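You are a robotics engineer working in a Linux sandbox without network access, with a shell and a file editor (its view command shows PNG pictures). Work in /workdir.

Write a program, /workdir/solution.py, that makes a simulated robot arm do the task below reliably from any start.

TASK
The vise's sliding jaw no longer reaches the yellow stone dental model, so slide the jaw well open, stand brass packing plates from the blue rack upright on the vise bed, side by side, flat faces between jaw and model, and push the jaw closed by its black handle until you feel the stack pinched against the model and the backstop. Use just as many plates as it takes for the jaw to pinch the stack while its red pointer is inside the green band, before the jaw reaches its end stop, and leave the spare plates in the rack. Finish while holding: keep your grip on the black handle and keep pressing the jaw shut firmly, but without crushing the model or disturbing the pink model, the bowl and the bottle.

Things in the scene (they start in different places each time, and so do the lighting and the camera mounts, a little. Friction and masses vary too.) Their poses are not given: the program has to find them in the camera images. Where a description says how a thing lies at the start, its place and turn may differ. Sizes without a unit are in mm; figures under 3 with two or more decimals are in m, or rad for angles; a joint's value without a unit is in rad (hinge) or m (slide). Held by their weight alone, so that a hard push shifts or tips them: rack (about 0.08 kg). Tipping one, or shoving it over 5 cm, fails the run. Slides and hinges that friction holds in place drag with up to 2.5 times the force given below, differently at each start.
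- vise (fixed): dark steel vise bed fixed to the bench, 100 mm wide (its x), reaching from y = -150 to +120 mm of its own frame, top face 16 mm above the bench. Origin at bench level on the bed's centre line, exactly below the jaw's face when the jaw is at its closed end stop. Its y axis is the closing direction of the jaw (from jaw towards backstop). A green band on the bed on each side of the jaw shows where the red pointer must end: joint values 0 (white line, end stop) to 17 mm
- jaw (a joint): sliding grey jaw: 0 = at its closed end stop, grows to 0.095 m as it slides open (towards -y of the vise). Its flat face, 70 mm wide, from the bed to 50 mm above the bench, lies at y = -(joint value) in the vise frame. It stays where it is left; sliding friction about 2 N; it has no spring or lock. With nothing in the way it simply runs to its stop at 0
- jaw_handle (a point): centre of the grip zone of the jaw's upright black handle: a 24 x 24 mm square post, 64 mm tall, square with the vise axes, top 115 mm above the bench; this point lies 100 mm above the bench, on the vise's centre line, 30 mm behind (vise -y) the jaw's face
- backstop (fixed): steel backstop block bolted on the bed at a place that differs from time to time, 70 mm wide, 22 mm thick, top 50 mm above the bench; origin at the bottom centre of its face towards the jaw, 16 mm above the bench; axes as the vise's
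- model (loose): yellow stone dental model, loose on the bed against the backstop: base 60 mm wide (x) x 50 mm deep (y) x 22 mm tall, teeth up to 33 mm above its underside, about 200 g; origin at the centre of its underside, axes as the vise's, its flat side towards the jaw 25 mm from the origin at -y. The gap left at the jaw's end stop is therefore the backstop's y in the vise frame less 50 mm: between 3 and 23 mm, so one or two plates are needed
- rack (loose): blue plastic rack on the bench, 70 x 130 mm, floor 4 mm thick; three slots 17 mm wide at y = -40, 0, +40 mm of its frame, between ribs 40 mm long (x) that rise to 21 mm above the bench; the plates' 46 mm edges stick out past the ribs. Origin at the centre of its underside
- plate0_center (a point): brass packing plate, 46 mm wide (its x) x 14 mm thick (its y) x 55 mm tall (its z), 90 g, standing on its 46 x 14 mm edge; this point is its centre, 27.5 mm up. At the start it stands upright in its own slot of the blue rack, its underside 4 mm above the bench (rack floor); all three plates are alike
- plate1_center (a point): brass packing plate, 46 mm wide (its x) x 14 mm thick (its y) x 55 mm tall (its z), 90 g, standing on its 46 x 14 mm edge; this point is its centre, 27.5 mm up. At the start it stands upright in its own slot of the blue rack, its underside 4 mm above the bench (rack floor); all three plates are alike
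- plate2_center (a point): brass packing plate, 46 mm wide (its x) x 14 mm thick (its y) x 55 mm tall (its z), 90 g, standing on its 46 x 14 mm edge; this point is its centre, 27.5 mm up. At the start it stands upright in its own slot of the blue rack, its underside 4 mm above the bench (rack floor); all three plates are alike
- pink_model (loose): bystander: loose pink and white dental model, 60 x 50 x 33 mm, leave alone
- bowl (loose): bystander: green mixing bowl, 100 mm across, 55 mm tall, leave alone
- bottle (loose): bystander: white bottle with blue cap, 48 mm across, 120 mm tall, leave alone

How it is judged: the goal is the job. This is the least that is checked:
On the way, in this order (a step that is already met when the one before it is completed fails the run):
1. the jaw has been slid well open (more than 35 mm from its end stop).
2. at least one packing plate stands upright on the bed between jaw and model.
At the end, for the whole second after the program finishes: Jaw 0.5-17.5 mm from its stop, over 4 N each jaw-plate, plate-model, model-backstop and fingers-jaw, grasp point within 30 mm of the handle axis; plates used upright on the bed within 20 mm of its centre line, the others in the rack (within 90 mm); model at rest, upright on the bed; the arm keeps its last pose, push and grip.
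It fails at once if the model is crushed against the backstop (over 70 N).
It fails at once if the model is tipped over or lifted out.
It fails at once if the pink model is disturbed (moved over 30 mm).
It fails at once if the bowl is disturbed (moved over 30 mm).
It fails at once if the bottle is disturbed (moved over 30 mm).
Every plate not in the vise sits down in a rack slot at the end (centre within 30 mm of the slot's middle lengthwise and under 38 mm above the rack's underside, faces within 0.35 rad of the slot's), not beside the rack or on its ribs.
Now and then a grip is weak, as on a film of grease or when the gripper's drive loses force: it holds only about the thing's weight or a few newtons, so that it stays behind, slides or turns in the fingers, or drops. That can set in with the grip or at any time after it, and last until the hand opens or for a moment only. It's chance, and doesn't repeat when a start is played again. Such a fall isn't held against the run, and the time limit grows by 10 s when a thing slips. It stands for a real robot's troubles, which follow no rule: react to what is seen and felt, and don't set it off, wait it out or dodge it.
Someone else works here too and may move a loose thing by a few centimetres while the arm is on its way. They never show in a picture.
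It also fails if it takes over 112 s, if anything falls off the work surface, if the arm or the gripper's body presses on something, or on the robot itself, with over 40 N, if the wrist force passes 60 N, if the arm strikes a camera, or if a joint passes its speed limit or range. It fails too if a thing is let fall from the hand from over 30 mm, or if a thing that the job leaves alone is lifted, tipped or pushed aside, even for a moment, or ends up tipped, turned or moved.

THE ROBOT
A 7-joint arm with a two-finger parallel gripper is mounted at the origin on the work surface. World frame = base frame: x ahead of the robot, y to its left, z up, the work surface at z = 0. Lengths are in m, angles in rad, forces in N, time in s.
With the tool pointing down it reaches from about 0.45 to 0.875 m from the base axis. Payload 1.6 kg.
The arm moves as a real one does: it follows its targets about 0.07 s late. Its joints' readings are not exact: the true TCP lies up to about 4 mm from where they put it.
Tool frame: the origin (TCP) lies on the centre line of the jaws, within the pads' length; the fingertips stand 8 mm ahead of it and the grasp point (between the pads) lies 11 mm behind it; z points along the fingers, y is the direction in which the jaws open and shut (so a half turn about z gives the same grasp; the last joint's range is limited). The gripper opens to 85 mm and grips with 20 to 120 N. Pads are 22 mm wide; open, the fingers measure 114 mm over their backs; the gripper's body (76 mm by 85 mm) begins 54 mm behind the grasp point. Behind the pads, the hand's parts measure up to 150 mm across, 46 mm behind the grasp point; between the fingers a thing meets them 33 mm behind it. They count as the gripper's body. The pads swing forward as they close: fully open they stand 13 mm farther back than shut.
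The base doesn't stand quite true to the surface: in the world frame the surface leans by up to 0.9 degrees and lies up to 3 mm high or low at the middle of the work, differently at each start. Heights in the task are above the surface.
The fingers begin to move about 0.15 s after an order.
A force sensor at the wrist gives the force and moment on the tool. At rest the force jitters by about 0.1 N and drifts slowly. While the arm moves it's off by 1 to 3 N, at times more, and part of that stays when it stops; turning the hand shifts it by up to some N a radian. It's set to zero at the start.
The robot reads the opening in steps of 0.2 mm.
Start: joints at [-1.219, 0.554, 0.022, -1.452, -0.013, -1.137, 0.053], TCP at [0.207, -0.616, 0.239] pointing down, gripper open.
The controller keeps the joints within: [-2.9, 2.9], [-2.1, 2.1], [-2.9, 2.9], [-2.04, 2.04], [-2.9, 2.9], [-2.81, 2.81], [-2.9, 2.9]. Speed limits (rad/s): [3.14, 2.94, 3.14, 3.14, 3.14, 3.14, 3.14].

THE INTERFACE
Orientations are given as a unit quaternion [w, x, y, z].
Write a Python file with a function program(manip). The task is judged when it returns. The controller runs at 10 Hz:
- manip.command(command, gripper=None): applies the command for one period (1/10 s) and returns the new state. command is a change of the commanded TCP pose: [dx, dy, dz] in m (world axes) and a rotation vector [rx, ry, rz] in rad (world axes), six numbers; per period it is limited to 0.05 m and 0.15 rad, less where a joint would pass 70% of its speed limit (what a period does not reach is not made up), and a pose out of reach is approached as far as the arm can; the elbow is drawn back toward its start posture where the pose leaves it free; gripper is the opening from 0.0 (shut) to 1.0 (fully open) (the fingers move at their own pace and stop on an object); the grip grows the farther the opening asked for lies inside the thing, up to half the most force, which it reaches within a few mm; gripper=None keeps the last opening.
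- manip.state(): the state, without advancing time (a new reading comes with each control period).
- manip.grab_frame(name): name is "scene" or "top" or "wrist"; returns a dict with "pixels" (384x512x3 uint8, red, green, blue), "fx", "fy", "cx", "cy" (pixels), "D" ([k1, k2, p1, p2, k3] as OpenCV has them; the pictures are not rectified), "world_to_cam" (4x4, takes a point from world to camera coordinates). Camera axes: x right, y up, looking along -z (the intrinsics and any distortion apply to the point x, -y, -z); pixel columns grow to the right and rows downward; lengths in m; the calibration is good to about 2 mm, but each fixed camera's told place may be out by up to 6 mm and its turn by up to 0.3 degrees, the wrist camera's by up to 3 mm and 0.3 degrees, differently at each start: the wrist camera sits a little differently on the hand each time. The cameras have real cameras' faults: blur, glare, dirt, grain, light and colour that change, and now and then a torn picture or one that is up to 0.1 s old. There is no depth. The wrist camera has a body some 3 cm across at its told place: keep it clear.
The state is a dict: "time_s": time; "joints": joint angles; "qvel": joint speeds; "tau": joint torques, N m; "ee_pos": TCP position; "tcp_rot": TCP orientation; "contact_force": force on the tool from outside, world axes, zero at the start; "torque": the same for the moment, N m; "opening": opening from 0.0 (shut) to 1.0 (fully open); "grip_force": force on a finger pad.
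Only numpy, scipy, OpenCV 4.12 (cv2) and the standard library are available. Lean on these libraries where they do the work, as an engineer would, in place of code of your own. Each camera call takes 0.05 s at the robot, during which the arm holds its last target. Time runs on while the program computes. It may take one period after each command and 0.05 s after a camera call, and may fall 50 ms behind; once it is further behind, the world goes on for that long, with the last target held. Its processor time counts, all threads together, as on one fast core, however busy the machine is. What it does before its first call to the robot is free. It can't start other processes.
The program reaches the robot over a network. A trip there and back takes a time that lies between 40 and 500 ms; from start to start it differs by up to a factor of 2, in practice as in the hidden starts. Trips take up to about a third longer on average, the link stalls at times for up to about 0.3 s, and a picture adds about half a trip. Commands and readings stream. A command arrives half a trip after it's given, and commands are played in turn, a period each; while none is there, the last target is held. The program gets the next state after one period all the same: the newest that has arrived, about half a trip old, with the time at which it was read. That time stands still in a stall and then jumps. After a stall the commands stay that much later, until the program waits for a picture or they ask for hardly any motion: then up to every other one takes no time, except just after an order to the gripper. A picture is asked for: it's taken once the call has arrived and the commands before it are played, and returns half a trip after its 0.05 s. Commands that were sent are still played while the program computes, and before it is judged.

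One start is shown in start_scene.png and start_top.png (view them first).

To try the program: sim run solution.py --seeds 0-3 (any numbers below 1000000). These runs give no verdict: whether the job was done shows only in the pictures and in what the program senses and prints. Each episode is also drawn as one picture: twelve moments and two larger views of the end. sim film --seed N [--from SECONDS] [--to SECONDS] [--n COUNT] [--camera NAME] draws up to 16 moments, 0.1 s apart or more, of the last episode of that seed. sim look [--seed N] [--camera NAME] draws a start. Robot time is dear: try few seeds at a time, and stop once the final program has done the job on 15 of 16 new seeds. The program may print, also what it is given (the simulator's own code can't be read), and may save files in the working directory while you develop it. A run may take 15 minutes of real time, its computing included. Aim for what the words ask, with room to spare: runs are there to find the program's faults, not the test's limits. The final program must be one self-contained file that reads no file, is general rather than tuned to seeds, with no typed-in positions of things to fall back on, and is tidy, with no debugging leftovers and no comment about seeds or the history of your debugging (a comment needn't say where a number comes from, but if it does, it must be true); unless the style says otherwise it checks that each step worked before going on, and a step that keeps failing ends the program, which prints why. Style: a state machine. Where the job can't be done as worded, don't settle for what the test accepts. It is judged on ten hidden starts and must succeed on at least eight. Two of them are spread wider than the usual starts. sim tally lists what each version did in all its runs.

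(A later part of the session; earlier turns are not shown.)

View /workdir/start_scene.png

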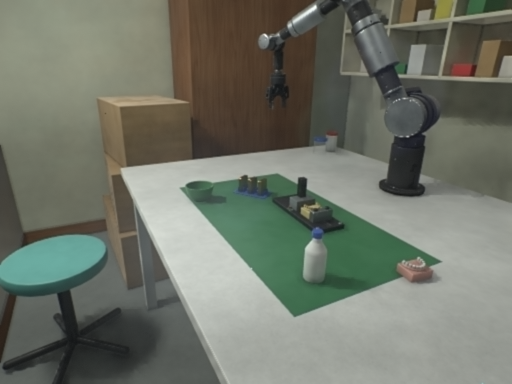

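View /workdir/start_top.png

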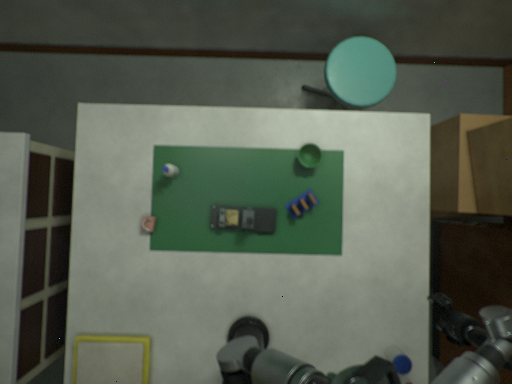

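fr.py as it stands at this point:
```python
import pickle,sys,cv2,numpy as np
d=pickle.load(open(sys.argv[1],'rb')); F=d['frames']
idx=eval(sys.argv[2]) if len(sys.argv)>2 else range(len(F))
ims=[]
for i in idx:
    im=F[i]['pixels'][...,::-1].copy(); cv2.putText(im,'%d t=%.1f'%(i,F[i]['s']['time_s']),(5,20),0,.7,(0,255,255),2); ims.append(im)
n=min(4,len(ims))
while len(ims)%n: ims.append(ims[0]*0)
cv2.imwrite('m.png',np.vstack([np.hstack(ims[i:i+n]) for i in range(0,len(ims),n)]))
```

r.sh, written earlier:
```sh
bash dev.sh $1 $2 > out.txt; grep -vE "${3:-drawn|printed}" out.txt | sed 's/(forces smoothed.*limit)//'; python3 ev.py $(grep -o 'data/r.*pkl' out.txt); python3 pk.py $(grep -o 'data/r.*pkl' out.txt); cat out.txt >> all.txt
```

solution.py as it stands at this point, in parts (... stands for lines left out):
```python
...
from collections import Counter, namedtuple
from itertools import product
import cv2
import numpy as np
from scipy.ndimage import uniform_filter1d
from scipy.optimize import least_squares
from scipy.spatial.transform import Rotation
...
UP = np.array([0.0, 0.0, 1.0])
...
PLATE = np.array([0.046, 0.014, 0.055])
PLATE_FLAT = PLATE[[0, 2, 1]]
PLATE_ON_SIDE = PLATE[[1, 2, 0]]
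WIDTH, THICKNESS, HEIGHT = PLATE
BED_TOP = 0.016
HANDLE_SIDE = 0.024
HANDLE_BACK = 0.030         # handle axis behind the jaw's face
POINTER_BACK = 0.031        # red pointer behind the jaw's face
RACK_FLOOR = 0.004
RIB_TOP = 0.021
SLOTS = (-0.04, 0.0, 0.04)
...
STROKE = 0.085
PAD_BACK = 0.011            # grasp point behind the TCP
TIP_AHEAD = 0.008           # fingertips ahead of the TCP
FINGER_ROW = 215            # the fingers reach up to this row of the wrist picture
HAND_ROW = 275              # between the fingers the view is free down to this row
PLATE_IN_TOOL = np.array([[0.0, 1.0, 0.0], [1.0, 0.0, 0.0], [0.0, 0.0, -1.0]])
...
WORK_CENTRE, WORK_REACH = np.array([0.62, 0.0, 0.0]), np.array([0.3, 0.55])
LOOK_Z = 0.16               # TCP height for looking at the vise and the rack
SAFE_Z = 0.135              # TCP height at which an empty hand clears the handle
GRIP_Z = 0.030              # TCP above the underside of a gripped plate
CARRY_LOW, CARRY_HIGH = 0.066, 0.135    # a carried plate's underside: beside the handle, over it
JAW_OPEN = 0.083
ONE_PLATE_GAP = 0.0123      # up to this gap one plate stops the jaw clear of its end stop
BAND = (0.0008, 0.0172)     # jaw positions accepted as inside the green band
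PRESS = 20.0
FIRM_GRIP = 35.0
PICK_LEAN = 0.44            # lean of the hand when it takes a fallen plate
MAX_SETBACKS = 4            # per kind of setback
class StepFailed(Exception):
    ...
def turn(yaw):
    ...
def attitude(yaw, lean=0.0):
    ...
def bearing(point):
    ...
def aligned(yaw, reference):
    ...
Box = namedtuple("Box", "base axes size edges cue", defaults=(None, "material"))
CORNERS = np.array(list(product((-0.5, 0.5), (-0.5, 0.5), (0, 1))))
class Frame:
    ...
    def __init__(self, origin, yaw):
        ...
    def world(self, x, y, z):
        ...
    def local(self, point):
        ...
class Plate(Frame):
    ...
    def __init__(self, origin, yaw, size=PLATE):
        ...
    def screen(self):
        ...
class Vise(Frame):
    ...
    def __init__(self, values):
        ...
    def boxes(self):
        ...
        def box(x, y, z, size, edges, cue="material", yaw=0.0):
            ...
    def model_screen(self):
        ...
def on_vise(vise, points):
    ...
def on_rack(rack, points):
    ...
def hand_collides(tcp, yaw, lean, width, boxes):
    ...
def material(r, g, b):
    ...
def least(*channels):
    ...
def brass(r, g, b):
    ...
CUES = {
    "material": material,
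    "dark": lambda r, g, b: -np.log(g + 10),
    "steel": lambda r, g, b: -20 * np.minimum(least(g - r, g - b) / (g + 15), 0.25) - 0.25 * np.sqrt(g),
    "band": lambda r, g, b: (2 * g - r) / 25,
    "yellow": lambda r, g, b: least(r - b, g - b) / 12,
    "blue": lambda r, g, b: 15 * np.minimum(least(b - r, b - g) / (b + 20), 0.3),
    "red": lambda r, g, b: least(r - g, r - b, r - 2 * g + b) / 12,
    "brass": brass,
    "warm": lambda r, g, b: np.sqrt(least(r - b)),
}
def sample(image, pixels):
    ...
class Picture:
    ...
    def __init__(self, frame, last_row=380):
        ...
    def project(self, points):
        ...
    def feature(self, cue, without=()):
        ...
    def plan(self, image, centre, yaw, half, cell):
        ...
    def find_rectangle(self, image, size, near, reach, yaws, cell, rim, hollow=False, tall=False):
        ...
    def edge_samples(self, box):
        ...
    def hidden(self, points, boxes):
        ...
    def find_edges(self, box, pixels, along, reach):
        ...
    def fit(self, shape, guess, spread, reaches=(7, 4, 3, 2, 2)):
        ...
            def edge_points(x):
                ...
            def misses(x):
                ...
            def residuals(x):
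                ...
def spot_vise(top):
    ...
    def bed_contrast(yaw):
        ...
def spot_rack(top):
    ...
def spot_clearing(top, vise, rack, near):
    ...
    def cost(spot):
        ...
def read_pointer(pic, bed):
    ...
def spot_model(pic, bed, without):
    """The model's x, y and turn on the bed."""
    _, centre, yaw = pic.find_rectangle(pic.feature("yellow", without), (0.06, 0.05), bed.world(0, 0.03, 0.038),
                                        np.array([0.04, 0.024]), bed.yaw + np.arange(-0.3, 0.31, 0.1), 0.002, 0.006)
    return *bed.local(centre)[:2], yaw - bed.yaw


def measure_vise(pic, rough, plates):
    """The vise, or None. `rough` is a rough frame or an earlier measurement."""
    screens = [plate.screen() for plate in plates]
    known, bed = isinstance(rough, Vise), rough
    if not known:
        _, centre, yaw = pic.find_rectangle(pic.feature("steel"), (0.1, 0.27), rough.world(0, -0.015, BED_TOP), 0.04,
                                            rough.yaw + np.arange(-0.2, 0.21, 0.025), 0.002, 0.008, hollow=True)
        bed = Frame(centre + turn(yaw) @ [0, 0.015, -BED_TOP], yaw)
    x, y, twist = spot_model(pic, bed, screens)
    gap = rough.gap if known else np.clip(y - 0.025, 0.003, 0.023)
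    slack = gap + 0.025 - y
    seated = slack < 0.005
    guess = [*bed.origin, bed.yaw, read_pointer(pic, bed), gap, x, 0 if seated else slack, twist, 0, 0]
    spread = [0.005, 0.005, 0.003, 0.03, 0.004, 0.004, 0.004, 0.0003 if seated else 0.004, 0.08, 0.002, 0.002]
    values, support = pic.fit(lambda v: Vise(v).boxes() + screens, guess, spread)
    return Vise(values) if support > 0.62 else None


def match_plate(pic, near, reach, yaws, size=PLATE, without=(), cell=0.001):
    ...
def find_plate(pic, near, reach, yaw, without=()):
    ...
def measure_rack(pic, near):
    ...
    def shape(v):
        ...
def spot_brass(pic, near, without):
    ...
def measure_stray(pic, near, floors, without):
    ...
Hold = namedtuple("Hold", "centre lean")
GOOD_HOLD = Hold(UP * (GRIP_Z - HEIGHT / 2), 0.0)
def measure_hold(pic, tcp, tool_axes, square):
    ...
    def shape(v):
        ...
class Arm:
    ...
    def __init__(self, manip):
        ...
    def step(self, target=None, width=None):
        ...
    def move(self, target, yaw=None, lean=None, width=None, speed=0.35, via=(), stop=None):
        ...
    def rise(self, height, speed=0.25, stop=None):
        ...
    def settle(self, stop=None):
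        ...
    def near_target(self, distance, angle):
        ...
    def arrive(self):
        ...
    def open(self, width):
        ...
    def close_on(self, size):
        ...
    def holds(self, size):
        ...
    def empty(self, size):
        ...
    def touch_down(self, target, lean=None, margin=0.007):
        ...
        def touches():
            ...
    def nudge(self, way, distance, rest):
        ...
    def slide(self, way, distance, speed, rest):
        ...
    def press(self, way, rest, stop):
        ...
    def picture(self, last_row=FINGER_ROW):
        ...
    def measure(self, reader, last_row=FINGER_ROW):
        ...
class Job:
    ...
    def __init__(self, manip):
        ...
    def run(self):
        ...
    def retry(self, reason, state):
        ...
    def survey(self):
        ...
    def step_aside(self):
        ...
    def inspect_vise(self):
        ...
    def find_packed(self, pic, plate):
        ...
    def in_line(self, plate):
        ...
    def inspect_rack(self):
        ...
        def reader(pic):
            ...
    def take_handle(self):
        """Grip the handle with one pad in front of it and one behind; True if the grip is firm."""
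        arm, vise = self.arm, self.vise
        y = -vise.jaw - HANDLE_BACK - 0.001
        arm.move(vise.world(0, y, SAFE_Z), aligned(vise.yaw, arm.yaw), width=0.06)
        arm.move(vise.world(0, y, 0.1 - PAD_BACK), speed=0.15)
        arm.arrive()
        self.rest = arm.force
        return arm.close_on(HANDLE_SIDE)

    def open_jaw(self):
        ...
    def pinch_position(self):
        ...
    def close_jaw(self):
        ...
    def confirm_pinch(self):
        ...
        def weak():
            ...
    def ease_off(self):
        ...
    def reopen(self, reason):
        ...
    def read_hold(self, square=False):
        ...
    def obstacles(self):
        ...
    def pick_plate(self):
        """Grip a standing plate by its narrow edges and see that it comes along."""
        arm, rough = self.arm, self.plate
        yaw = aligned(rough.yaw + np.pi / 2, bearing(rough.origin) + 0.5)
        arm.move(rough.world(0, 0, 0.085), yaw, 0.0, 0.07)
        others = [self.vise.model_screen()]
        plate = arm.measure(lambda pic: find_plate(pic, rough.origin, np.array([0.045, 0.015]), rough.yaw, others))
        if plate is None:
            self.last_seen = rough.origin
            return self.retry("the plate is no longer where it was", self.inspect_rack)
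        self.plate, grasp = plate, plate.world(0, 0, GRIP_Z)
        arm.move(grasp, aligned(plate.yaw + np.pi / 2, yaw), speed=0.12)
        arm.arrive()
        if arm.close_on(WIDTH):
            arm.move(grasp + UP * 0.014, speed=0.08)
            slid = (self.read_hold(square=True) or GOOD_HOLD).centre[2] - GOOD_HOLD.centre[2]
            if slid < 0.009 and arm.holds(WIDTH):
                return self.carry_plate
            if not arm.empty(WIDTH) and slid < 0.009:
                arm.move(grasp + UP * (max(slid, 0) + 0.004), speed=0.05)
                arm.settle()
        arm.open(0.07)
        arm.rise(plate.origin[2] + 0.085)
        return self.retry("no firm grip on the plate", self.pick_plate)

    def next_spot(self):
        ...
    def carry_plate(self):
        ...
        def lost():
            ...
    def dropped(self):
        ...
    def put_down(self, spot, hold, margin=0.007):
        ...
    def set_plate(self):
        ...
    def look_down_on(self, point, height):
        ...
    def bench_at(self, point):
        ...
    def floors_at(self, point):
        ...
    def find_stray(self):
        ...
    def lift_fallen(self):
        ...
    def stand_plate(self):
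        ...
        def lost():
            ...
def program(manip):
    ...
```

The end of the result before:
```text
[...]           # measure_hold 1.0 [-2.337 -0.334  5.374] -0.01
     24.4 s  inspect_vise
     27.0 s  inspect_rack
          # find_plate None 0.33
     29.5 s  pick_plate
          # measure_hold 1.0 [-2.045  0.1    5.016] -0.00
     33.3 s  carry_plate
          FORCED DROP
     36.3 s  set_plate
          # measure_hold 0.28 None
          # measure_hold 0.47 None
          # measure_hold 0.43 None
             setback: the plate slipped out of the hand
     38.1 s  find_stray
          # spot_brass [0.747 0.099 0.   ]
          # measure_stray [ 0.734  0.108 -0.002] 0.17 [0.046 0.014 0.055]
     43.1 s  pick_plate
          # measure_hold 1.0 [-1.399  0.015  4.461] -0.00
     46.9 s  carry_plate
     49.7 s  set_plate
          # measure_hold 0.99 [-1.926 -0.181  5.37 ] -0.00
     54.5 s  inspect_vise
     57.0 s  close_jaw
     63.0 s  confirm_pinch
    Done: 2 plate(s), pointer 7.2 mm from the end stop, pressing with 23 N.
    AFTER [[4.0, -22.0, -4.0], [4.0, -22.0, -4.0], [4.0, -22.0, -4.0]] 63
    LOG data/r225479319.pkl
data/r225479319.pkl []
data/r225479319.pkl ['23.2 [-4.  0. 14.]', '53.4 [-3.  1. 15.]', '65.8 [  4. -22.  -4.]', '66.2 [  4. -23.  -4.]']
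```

```bash
cd /workdir; python3 - <<'E'
s=open('solution.py').read()
def rep(a,b):
    global s
    assert s.count(a)==1,(a,s.count(a)); s=s.replace(a,b)
rep('''        self.plate, grasp = plate, plate.world(0, 0, GRIP_Z)
''','''        self.plate, grasp = plate, plate.world(0, 0, GRIP_Z)
        if np.hypot(*rough.local(plate.origin)[:2]) > 0.006 or abs(plate.yaw - rough.yaw) > 0.08:
            return self.retry("the hand is not squarely above the plate", self.pick_plate)
''')
rep('''        arm.move(vise.world(0, y, SAFE_Z), aligned(vise.yaw, arm.yaw), width=0.06)
''','''        arm.move(vise.world(0, y, SAFE_Z), aligned(vise.yaw, arm.yaw), width=0.06)
''')
open('solution.py','w').write(s)
E
F='drawn|printed|# measure_(vise|rack) [01[]|survey|1 run'
bash r.sh 7 hk2.py "$F"; sed -n '/^class Job/,$p' solution.py
```

```text
seed 7: ran (63.78 s, 1.13 s of it while the program computed)
  peaks : {'wrist_N': 20.97, 'joint_speed': 0.46}
      0.0 s  inspect_vise
      4.4 s  open_jaw
      8.7 s  inspect_vise
     10.4 s  inspect_rack
          SHIFTED
     13.3 s  pick_plate
             setback: the hand is not squarely above the plate
     16.8 s  pick_plate
          # measure_hold 0.94 [-2.266 -2.657  4.621] 0.00
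     19.9 s  carry_plate
     24.6 s  set_plate
          # measure_hold 0.88 [-2.728 -2.229  5.422] 0.00
     29.5 s  inspect_vise
     31.9 s  inspect_rack
          # find_plate None 0.33
          SHIFTED
     34.5 s  pick_plate
          # find_plate low 0.74
             setback: the hand is not squarely above the plate
     37.9 s  pick_plate
          # measure_hold 0.83 [-1.869 -2.692  4.599] 0.00
     41.0 s  carry_plate
     45.7 s  set_plate
          # measure_hold 0.97 [-3.462 -2.099  5.668] -0.01
     50.6 s  inspect_vise
     53.0 s  close_jaw
     58.4 s  confirm_pinch
    Done: 2 plate(s), pointer 8.7 mm from the end stop, pressing with 19 N.
    AFTER [[-4.0, -19.0, 6.0], [-4.0, -19.0, 5.0], [-3.0, -19.0, 4.0]] 67
    LOG data/r225539532.pkl
data/r225539532.pkl []
data/r225539532.pkl ['8.5 [  9.   4. -20.]', '19.0 [ 0.  1. 16.]', '59.9 [ -4. -18.  10.]', '60.9 [ -5. -19.   5.]', '62.3 [ -3. -19.   4.]']
class Job:
    """The state machine.

    survey -> inspect_vise -> open_jaw -> inspect_vise -> for each plate (inspect_rack -> pick_plate
    -> carry_plate -> set_plate -> inspect_vise) -> close_jaw -> confirm_pinch.
    A lost plate leads through find_stray and, if it has fallen over, lift_fallen -> stand_plate.
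    """

    def __init__(self, manip):
        self.arm = Arm(manip)
        self.top = self.vise = self.rack = None
        self.plate = self.hold = None   # the plate being fetched, and how it sits in the hand
        self.spare, self.packed = [], []
        self.gaps = []
        self.needed = 1
        self.one_was_short = False
        self.jaw_pulled = False
        self.last_seen = None           # where to start looking for a lost plate
        self.rest = None                # wrist force before the handle was gripped
        self.setbacks = Counter()

    def run(self):
        state = self.survey
        try:
            while state:
                print(f"{self.arm.time:5.1f} s  {state.__name__}")
                state = state()
        except StepFailed as failure:
            print(f"Giving up: {failure}.")

    def retry(self, reason, state):
        print(f"         setback: {reason}")
        self.setbacks[reason] += 1
        if self.setbacks[reason] > MAX_SETBACKS:
            raise StepFailed(f"{reason}, time after time")
        return state

    # -- looking

    def survey(self):
        self.top = Picture(self.arm.manip.grab_frame("top"))
        self.vise, self.rack = spot_vise(self.top), spot_rack(self.top)
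        self.last_seen = self.rack.origin
        return self.inspect_vise

    def step_aside(self):
        """Take the arm out of the overhead camera's view of the work."""
        self.arm.rise(0.2)
        self.arm.move(turn(-1.1) @ [0.6, 0, 0.24], -1.1, 0.0)
        return self.survey

    def inspect_vise(self):
        """Measure the vise, check the plates in it and decide what comes next."""
        arm = self.arm
        arm.rise(SAFE_Z)
        arm.move(self.vise.world(0, -0.015, LOOK_Z), aligned(self.vise.yaw, bearing(self.vise.origin)), 0.0, STROKE)
        vise = arm.measure(lambda pic: measure_vise(pic, self.vise, self.packed))
        if vise is None:
            return self.retry("the vise cannot be made out", self.step_aside)
        self.vise = vise
        self.gaps.append(self.vise.gap)
        self.needed = 1 if np.median(self.gaps) < ONE_PLATE_GAP and not self.one_was_short else 2
        if self.vise.jaw < JAW_OPEN - 0.012:
            return self.retry("the jaw did not open", self.open_jaw) if self.jaw_pulled else self.open_jaw
        self.jaw_pulled = False
        for plate in list(self.packed):
            seen = self.find_packed(arm.view, plate) or arm.measure(lambda pic: self.find_packed(pic, plate))
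            self.packed.remove(plate)
            if seen is None:
                self.last_seen = plate.origin
                return self.retry("a plate does not stand in the vise", self.find_stray)
            self.packed.append(seen)
        return self.close_jaw if len(self.packed) >= self.needed else self.inspect_rack

    def find_packed(self, pic, plate):
        """`plate` as the picture shows it, if it stands in line on the bed, or None."""
        others = [Box(other.world(0, 0, HEIGHT), other.axes, PLATE * [1, 1, 0])
                  for other in self.packed if other is not plate]
        near = np.r_[plate.origin[:2], self.vise.origin[2] + BED_TOP]
        seen = find_plate(pic, near, np.array([0.035, 0.012]), self.vise.yaw, [self.vise.model_screen(), *others])
        return seen if seen and self.in_line(seen) else None

    def in_line(self, plate):
        x, y, z = self.vise.local(plate.origin)
        return (plate.upright and abs(x) < 0.016 and -self.vise.jaw < y < self.vise.model_front and z > BED_TOP / 2
                and abs(aligned(plate.yaw - self.vise.yaw, 0)) < 0.2)

    def inspect_rack(self):
        arm = self.arm
        yaw = bearing(self.rack.origin) + np.pi / 2
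        arm.rise(SAFE_Z)
        arm.move(self.rack.origin + turn(yaw) @ [-0.04, 0, LOOK_Z], yaw, 0.0, 0.07)

        def reader(pic):
            found = measure_rack(pic, self.rack.origin)
            if found:
                self.rack, self.spare = found
            return True if found and len(self.spare) + len(self.packed) >= 3 else None

        earlier = self.rack
        if arm.measure(reader):
            self.plate = min(self.spare, key=lambda plate: np.linalg.norm(plate.origin - self.vise.origin))
            self.spare.remove(self.plate)
            return self.pick_plate
        if self.rack is earlier:
            return self.retry("the rack cannot be made out", self.step_aside)
        return self.retry("a plate is missing from the rack", self.find_stray)

    # -- the jaw

    def take_handle(self):
        """Grip the handle with one pad in front of it and one behind; True if the grip is firm."""
        arm, vise = self.arm, self.vise
        y = -vise.jaw - HANDLE_BACK - 0.001
        arm.move(vise.world(0, y, SAFE_Z), aligned(vise.yaw, arm.yaw), width=0.06)
        arm.move(vise.world(0, y, 0.1 - PAD_BACK), speed=0.15)
        arm.arrive()
        self.rest = arm.force
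        return arm.close_on(HANDLE_SIDE)

    def open_jaw(self):
        arm, way = self.arm, -self.vise.axes[:, 1]
        if not self.take_handle():
            arm.open(0.055)
            return self.retry("no firm grip on the handle", self.inspect_vise)
        arm.slide(way, JAW_OPEN - self.vise.jaw, 0.1, self.rest)
        for _ in range(2):
            arm.nudge(way, 0, self.rest)
        arm.open(0.05)
        self.jaw_pulled = True
        return self.inspect_vise

    def pinch_position(self):
        """Where the jaw should come to rest on the plates now in the vise."""
        return len(self.packed) * THICKNESS - np.median(self.gaps)

    def close_jaw(self):
        arm, vise, way = self.arm, self.vise, self.vise.axes[:, 1]
        if not self.take_handle():
            arm.open(0.055)
            return self.retry("no firm grip on the handle", self.inspect_vise)
        arm.slide(way, vise.jaw - self.pinch_position() - 0.002, 0.04, self.rest)
        self.packed.sort(key=lambda plate: -vise.local(plate.origin)[1])
        self.packed = [Plate(vise.world(vise.local(plate.origin)[0], vise.gap - (i + 0.5) * THICKNESS, BED_TOP),
                             vise.yaw) for i, plate in enumerate(self.packed)]
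        return self.confirm_pinch

    def confirm_pinch(self):
        """Press, read the pointer, and finish only while the push and the grip are firm."""
        arm, way = self.arm, self.vise.axes[:, 1]

        def weak():
            return not arm.holds(HANDLE_SIDE)

        seen = None
        for _ in range(3):
            if seen is None and arm.press(way, self.rest, weak):
                seen = measure_vise(arm.picture(FINGER_ROW - 10), self.vise, self.packed)
        if weak():
            self.ease_off()
            arm.open(0.04)
            arm.close_on(HANDLE_SIDE)
            return self.retry("the grip on the handle went weak", self.confirm_pinch)
        if seen is None:
            return self.reopen("the pinch cannot be confirmed")
        if seen.jaw < BAND[0]:
            self.one_was_short = True
            return self.reopen("the jaw ran to its end stop")
        if seen.jaw > min(BAND[1], self.pinch_position() + 0.003):
            return self.reopen("the jaw stopped too early")
        arm.step()
        push = (self.rest - arm.force) @ way
        if weak() or push < PRESS - 5:
            return self.retry("the push did not last", self.confirm_pinch)
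        print(f"Done: {len(self.packed)} plate(s), pointer {1000 * seen.jaw:.1f} mm from the end stop, "
              f"pressing with {push:.0f} N.")
        return None

    def ease_off(self):
        self.arm.move(self.arm.position)
        self.arm.settle()

    def reopen(self, reason):
        self.ease_off()
        self.arm.open(0.04)
        return self.retry(reason, self.inspect_vise)

    # -- the plates

    def read_hold(self, square=False):
        arm = self.arm
        return arm.measure(lambda pic: measure_hold(pic, arm.position, arm.rotation.as_matrix(), square), HAND_ROW)

    def obstacles(self):
        return self.vise.boxes() + [plate.screen() for plate in self.packed + self.spare]

    def pick_plate(self):
        """Grip a standing plate by its narrow edges and see that it comes along."""
        arm, rough = self.arm, self.plate
        yaw = aligned(rough.yaw + np.pi / 2, bearing(rough.origin) + 0.5)
        arm.move(rough.world(0, 0, 0.085), yaw, 0.0, 0.07)
        others = [self.vise.model_screen()]
        plate = arm.measure(lambda pic: find_plate(pic, rough.origin, np.array([0.045, 0.015]), rough.yaw, others))
        if plate is None:
            self.last_seen = rough.origin
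            return self.retry("the plate is no longer where it was", self.inspect_rack)
        self.plate, grasp = plate, plate.world(0, 0, GRIP_Z)
        if np.hypot(*rough.local(plate.origin)[:2]) > 0.006 or abs(plate.yaw - rough.yaw) > 0.08:
            return self.retry("the hand is not squarely above the plate", self.pick_plate)
        arm.move(grasp, aligned(plate.yaw + np.pi / 2, yaw), speed=0.12)
        arm.arrive()
        if arm.close_on(WIDTH):
            arm.move(grasp + UP * 0.014, speed=0.08)
            slid = (self.read_hold(square=True) or GOOD_HOLD).centre[2] - GOOD_HOLD.centre[2]
            if slid < 0.009 and arm.holds(WIDTH):
                return self.carry_plate
            if not arm.empty(WIDTH) and slid < 0.009:
                arm.move(grasp + UP * (max(slid, 0) + 0.004), speed=0.05)
                arm.settle()
        arm.open(0.07)
        arm.rise(plate.origin[2] + 0.085)
        return self.retry("no firm grip on the plate", self.pick_plate)

    def next_spot(self):
        """Where the next plate goes: in line with the model, with room for the pads."""
        vise = self.vise
        y = min([vise.model_front - 0.017] + [vise.local(plate.origin)[1] - 0.026 for plate in self.packed])
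        return np.clip(vise.model_x / 2, -0.008, 0.008), y

    def carry_plate(self):
        """Carry the plate low, round the handle and edge first into the gap; failing that, over the top."""
        arm, vise = self.arm, self.vise
        x, y = self.next_spot()
        behind = -vise.jaw - 0.1
        routes = [[vise.world(side, along, GRIP_Z + CARRY_LOW) for along in (behind, y)] for side in (-0.085, 0.085)]
        routes = [route for route in routes if min(np.hypot(*point[:2]) for point in route) > 0.45]
        low = routes and vise.local(arm.target)[1] < behind
        via = min(routes, key=lambda route: np.hypot(*route[1][:2])) if low else []
        height = GRIP_Z + (CARRY_LOW if low else CARRY_HIGH)
        floor = self.rack.origin[2] if low else vise.origin[2]
        yaw = aligned(vise.yaw + np.pi / 2, bearing(vise.origin) + 0.7)

        def lost():
            return arm.empty(WIDTH)

        if (arm.rise(floor + height, 0.15, lost)
                and arm.move(vise.world(x, y, height), yaw, speed=0.3, via=via, stop=lost)
                and (low or arm.move(vise.world(x, y, GRIP_Z + CARRY_LOW), speed=0.15, stop=lost))):
            return self.set_plate
        return self.dropped()

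    def dropped(self):
        self.last_seen = self.arm.position
        return self.retry("the plate slipped out of the hand", self.find_stray)

    def put_down(self, spot, hold, margin=0.007):
        """Stand the gripped plate on `spot` and let go."""
        arm = self.arm
        lean = hold.lean if abs(hold.lean) > 0.08 else 0.0
        arm.touch_down(spot + UP * HEIGHT / 2 - attitude(arm.yaw, lean).apply(hold.centre * [1, 0, 1]), lean, margin)
        arm.open(min(max(arm.width, WIDTH) + 0.02, STROKE))

    def set_plate(self):
        """Stand the plate on the bed, spaced from the model as one picture shows them both."""
        arm, vise = self.arm, self.vise
        hold = self.read_hold()
        if arm.empty(WIDTH):
            return self.dropped()
        if hold and abs(hold.lean) > 0.3:
            self.hold = hold
            return self.retry("the plate turned in the fingers", self.stand_plate)
        plates = [*self.packed, Plate(arm.position - UP * GRIP_Z, vise.yaw)]
        _, model_y, _ = spot_model(arm.view, vise, [plate.screen() for plate in plates])
        x, y = self.next_spot()
        y += min(model_y - vise.model_y, 0)
        if y < 0.022 - vise.jaw:
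            raise StepFailed("there is no room for the hand between the model and the handle")
        spot = vise.world(x, y, BED_TOP)
        self.put_down(spot, hold or GOOD_HOLD, 0.007 if hold else 0.03)
        arm.move(spot + UP * (SAFE_Z + 0.005 - BED_TOP), lean=0.0)
        self.packed.append(Plate(spot, vise.yaw))
        return self.inspect_vise

    # -- a lost plate

    def look_down_on(self, point, height):
        """Bring the wrist camera straight above `point`."""
        yaw = bearing(point) + np.copysign(np.pi / 2, self.arm.yaw - bearing(point) + 0.5)
        target = np.r_[point[:2], height] - turn(yaw) @ [0.081, 0.024, 0]
        target[:2] *= np.clip(np.hypot(*target[:2]), 0.45, 0.82) / np.hypot(*target[:2])
        self.arm.move(target, yaw, 0.0, 0.07)

    def bench_at(self, point):
        """The bench's height about `point`, from those measured under the vise and the rack."""
        known = np.array([self.vise.origin, self.rack.origin])
        return np.average(known[:, 2], weights=1 / (np.linalg.norm(known - point, axis=1) ** 2 + 1e-6))

    def floors_at(self, point):
        """The heights at which a plate may rest about `point`."""
        if on_vise(self.vise, point):
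            return [self.vise.origin[2] + BED_TOP]
        if on_rack(self.rack, point):
            return self.rack.origin[2] + np.array([RACK_FLOOR, RIB_TOP])
        return [self.bench_at(point)]

    def find_stray(self):
        """Find the plate that is neither in the vise nor in the rack and see how it lies."""
        arm, vise = self.arm, self.vise
        known = [vise.model_screen()] + [plate.screen() for plate in self.packed + self.spare]
        arm.open(0.07)
        arm.rise(SAFE_Z)
        for place in (self.last_seen, vise.origin, (vise.origin + self.rack.origin) / 2, self.rack.origin):
            self.look_down_on(place, LOOK_Z)
            arm.arrive()
            spot = spot_brass(arm.picture(), place * [1, 1, 0], known)
            if spot is None:
                continue
            self.look_down_on(spot, SAFE_Z)
            plate = arm.measure(lambda pic: measure_stray(pic, spot, self.floors_at(spot), known))
            if plate:
                break
        else:
            raise StepFailed("the lost plate is out of sight or rests on no face")
        self.plate = plate
        if not plate.upright:
            return self.lift_fallen
        last = len(self.packed) + 1 >= self.needed
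        if self.in_line(plate) and (last or vise.local(plate.origin)[1] > 0.055 - vise.jaw):
            self.packed.append(plate)
            return self.inspect_vise
        yaw = aligned(plate.yaw + np.pi / 2, bearing(plate.origin) + 0.5)
        if hand_collides(plate.world(0, 0, GRIP_Z), yaw, 0.0, 0.07, self.obstacles()):
            raise StepFailed("the lost plate stands where the hand does not fit")
        arm.move(np.r_[plate.origin[:2], SAFE_Z], yaw)
        return self.pick_plate

    def lift_fallen(self):
        """Take a fallen plate by one end with the hand leaning, so that a quarter turn stands it up."""
        arm, plate = self.arm, self.plate
        across, _, high = plate.size
        opening = across + 0.016
        outward = aligned(plate.yaw + np.pi / 2, bearing(plate.origin))
        for yaw, along in product((outward, outward - np.copysign(np.pi, outward - bearing(plate.origin))),
                                  (0.012, 0.004)):
            tips = plate.origin + turn(yaw) @ [along, 0, max(high - 0.024, 0.004)]
            grasp = tips - attitude(yaw, PICK_LEAN).apply(UP * TIP_AHEAD)
            if (abs(yaw - bearing(plate.origin)) < 2.1
                    and not hand_collides(grasp + UP * 0.003, yaw, PICK_LEAN, opening, self.obstacles())):
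                break
        else:
            raise StepFailed("the fallen plate lies where the hand does not fit")
        arm.move(np.r_[grasp[:2], SAFE_Z + 0.02], yaw, PICK_LEAN, opening)
        arm.arrive()
        arm.move(grasp + UP * 0.02, speed=0.2)
        if plate.size is PLATE_FLAT and arm.touch_down(grasp - UP * 0.003):
            arm.move(arm.target + UP * 0.004)
        else:
            arm.move(grasp, speed=0.08)
        arm.arrive()
        centre = arm.rotation.inv().apply(plate.world(0, 0, high / 2) - arm.position)
        self.hold, self.last_seen = Hold(centre, PICK_LEAN - np.pi / 2), plate.origin
        if not arm.close_on(across):
            return self.retry("no firm grip on the fallen plate", self.find_stray)
        return self.stand_plate

    def stand_plate(self):
        """Stand the plate on a bare patch of bench, to be gripped afresh from above."""
        arm, across = self.arm, self.arm.width
        spot = spot_clearing(self.top, self.vise, self.rack, arm.target * [1, 1, 0])
        spot.origin[2] = self.bench_at(spot.origin)

        def lost():
            return arm.empty(across)

        if not (arm.rise(0.18, 0.2, lost) and arm.move(spot.world(0, 0, 0.18), spot.yaw, self.hold.lean, stop=lost)):
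            return self.dropped()
        arm.arrive()
        if not arm.move(spot.world(0, 0, 0.085), speed=0.2, stop=lost):
            return self.dropped()
        self.put_down(spot.origin, self.hold, 0.009)
        arm.move(arm.target - arm.commanded.apply(UP * 0.04), speed=0.15)
        arm.rise(0.1)
        self.plate = Plate(spot.origin, spot.yaw + (np.pi / 2 if across > WIDTH / 2 else 0))
        return self.pick_plate


def program(manip):
    Job(manip).run()
```

```bash
cd /workdir; python3 - <<'E'
s=open('solution.py').read()
def rep(a,b):
    global s
    assert s.count(a)==1,(a,s.count(a)); s=s.replace(a,b)
rep("def measure_vise(pic, rough, plates):","def measure_vise(pic, rough, plates, least_support=0.68):")
rep("return Vise(values) if support > 0.62 else None","return Vise(values) if support > least_support else None")
rep("self.vise, self.packed)\n        if weak():","self.vise, self.packed, 0.6)\n        if weak():")
open('solution.py','w').write(s)
E
cat > hk4.py <<'E'
_cp = Job.carry_plate; _k = [0]
def _c(self):
    a = self.arm; _k[0] += 1
    if _k[0] <= len(PLAN):
        dz, lean = PLAN[_k[0] - 1]; p = self.plate
        a.move(p.world(0, 0, GRIP_Z + .003), speed=.05); a.settle(); a.open(.066)
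        a.move(p.world(0, 0, GRIP_Z + dz), lean=lean); a.settle(); a.close_on(WIDTH); a.rise(.07); a.move(a.target + UP * .015, lean=0.0)
        print('      REGRIPPED', dz, lean)
    return _cp(self)
_c.__name__ = 'carry_plate'; Job.carry_plate = _c
E
F='drawn|printed|# measure_(vise|rack) [01[]|survey|1 run'
(cat hk4.py; echo 'PLAN=[(.02,0),(.008,.2)]') > hk.py; bash r.sh 18 hk.py "$F"; (cat hk4.py; echo 'PLAN=[(.01,-.4)]') > hk.py; bash r.sh 12 hk.py "$F"
```

```text
seed 18: ran (69.97 s, 1.0 s of it while the program computed)
  peaks : {'wrist_N': 18.18, 'joint_speed': 0.51}
      0.0 s  inspect_vise
      4.9 s  open_jaw
      9.3 s  inspect_vise
     11.3 s  inspect_rack
     13.9 s  pick_plate
          # measure_hold 0.91 [-1.9   -0.962  6.659] -0.00
     18.1 s  carry_plate
          REGRIPPED 0.02 0
     24.4 s  set_plate
          # measure_hold 1.0 [-1.703 -0.784 27.514] 0.02
     29.6 s  inspect_vise
     32.2 s  inspect_rack
          # find_plate None 0.31
     34.8 s  pick_plate
          # measure_hold 0.87 [-5.175 -1.654 14.148] -0.00
             setback: no firm grip on the plate
     40.0 s  pick_plate
             setback: the hand is not squarely above the plate
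     40.8 s  pick_plate
          # measure_hold 0.85 [-2.483 -1.101  6.816] -0.00
     44.7 s  carry_plate
          REGRIPPED 0.008 0.2
     51.3 s  set_plate
          # measure_hold 0.89 [ 1.3   -1.063 12.734] 0.21
     57.0 s  inspect_vise
          # find_plate None 0.35
          # find_plate None 0.41
          # find_plate None 0.41
          # find_plate None 0.41
             setback: a plate does not stand in the vise
     61.2 s  find_stray
          # spot_brass [0.64  0.087 0.   ]
          # measure_stray [0.635 0.091 0.019] 0.31 [0.046 0.014 0.055]
    Giving up: the lost plate stands where the hand does not fit.
    AFTER [[1.0, -1.0, -0.0], [1.0, -1.0, 0.0], [1.0, -1.0, -0.0]] 0
    LOG data/r225626483.pkl
data/r225626483.pkl ['38.1-38.3 g5 w45.8']
data/r225626483.pkl ['9.1 [  7.   1. -15.]', '28.6 [-1. -1. 12.]', '47.7 [-1.  1. 12.]']
seed 12: ran (58.19 s, 1.0 s of it while the program computed)
  peaks : {'wrist_N': 18.3, 'joint_speed': 0.49}
      0.0 s  inspect_vise
      5.0 s  open_jaw
      9.0 s  inspect_vise
     11.0 s  inspect_rack
     13.8 s  pick_plate
          # measure_hold 1.0 [ 0.435 -2.077  3.069] -0.00
     17.8 s  carry_plate
          REGRIPPED 0.01 -0.4
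     24.5 s  set_plate
          # measure_hold 0.98 [-8.857 -1.643 15.529] -0.42
             setback: the plate turned in the fingers
     25.0 s  stand_plate
          # spot_clearing [0.639 0.032 0.   ] 1.62
     33.7 s  pick_plate
          # measure_hold 1.0 [ 0.155 -1.995  0.542] -0.00
     37.7 s  carry_plate
     40.0 s  set_plate
          # measure_hold 0.96 [-1.92  -1.594  2.324] -0.00
     44.7 s  inspect_vise
     47.4 s  close_jaw
     52.8 s  confirm_pinch
    Done: 1 plate(s), pointer 6.9 mm from the end stop, pressing with 18 N.
    AFTER [[-4.0, -18.0, 2.0], [-4.0, -18.0, 2.0], [-4.0, -18.0, 2.0]] 62
    LOG data/r225673032.pkl
data/r225673032.pkl []
data/r225673032.pkl ['32.5 [-3. -1. 16.]', '43.6 [-2. -0. 16.]', '54.0 [ -6. -16.   7.]', '56.3 [ -4. -18.   2.]', '56.6 [ -4. -18.   2.]']
```

```bash
cd /workdir; grep -E "measure_vise" all.txt | tail -9; python3 fr.py data/r225626483.pkl '[-8,-7,-6,-1]'; python3 -c "
import cv2;a=cv2.imread('m.png');cv2.imwrite('m.png',cv2.resize(cv2.hconcat([a[:290,512*i+130:512*i+410] for i in range(4)]),None,fx=1.8,fy=1.8))"
```

View /workdir/m.png

```text
          # measure_vise 0.94 [0.65  0.127 0.003] yaw -0.166 q 8.7 gap 20.1 mx 1.9
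          # measure_vise 0.9 [0.595 0.101 0.002] yaw -0.254 q 14.0 gap 14.3 mx 0.2
          # measure_vise 0.88 [0.595 0.101 0.002] yaw -0.253 q 85.8 gap 14.4 mx 0.0
          # measure_vise 0.88 [0.595 0.101 0.002] yaw -0.253 q 85.3 gap 14.4 mx 0.3
          # measure_vise 0.87 [0.595 0.101 0.003] yaw -0.253 q 85.0 gap 14.5 mx 0.5
          # measure_vise 0.9 [ 0.536  0.264 -0.001] yaw -0.194 q 3.2 gap 7.8 mx 3.5
          # measure_vise 0.92 [ 0.536  0.264 -0.001] yaw -0.196 q 82.0 gap 7.5 mx 3.4
          # measure_vise 0.91 [ 0.536  0.263 -0.001] yaw -0.196 q 82.0 gap 7.6 mx 3.5
          # measure_vise 0.89 [ 0.535  0.263 -0.   ] yaw -0.190 q 6.9 gap 7.5 mx 3.9
```

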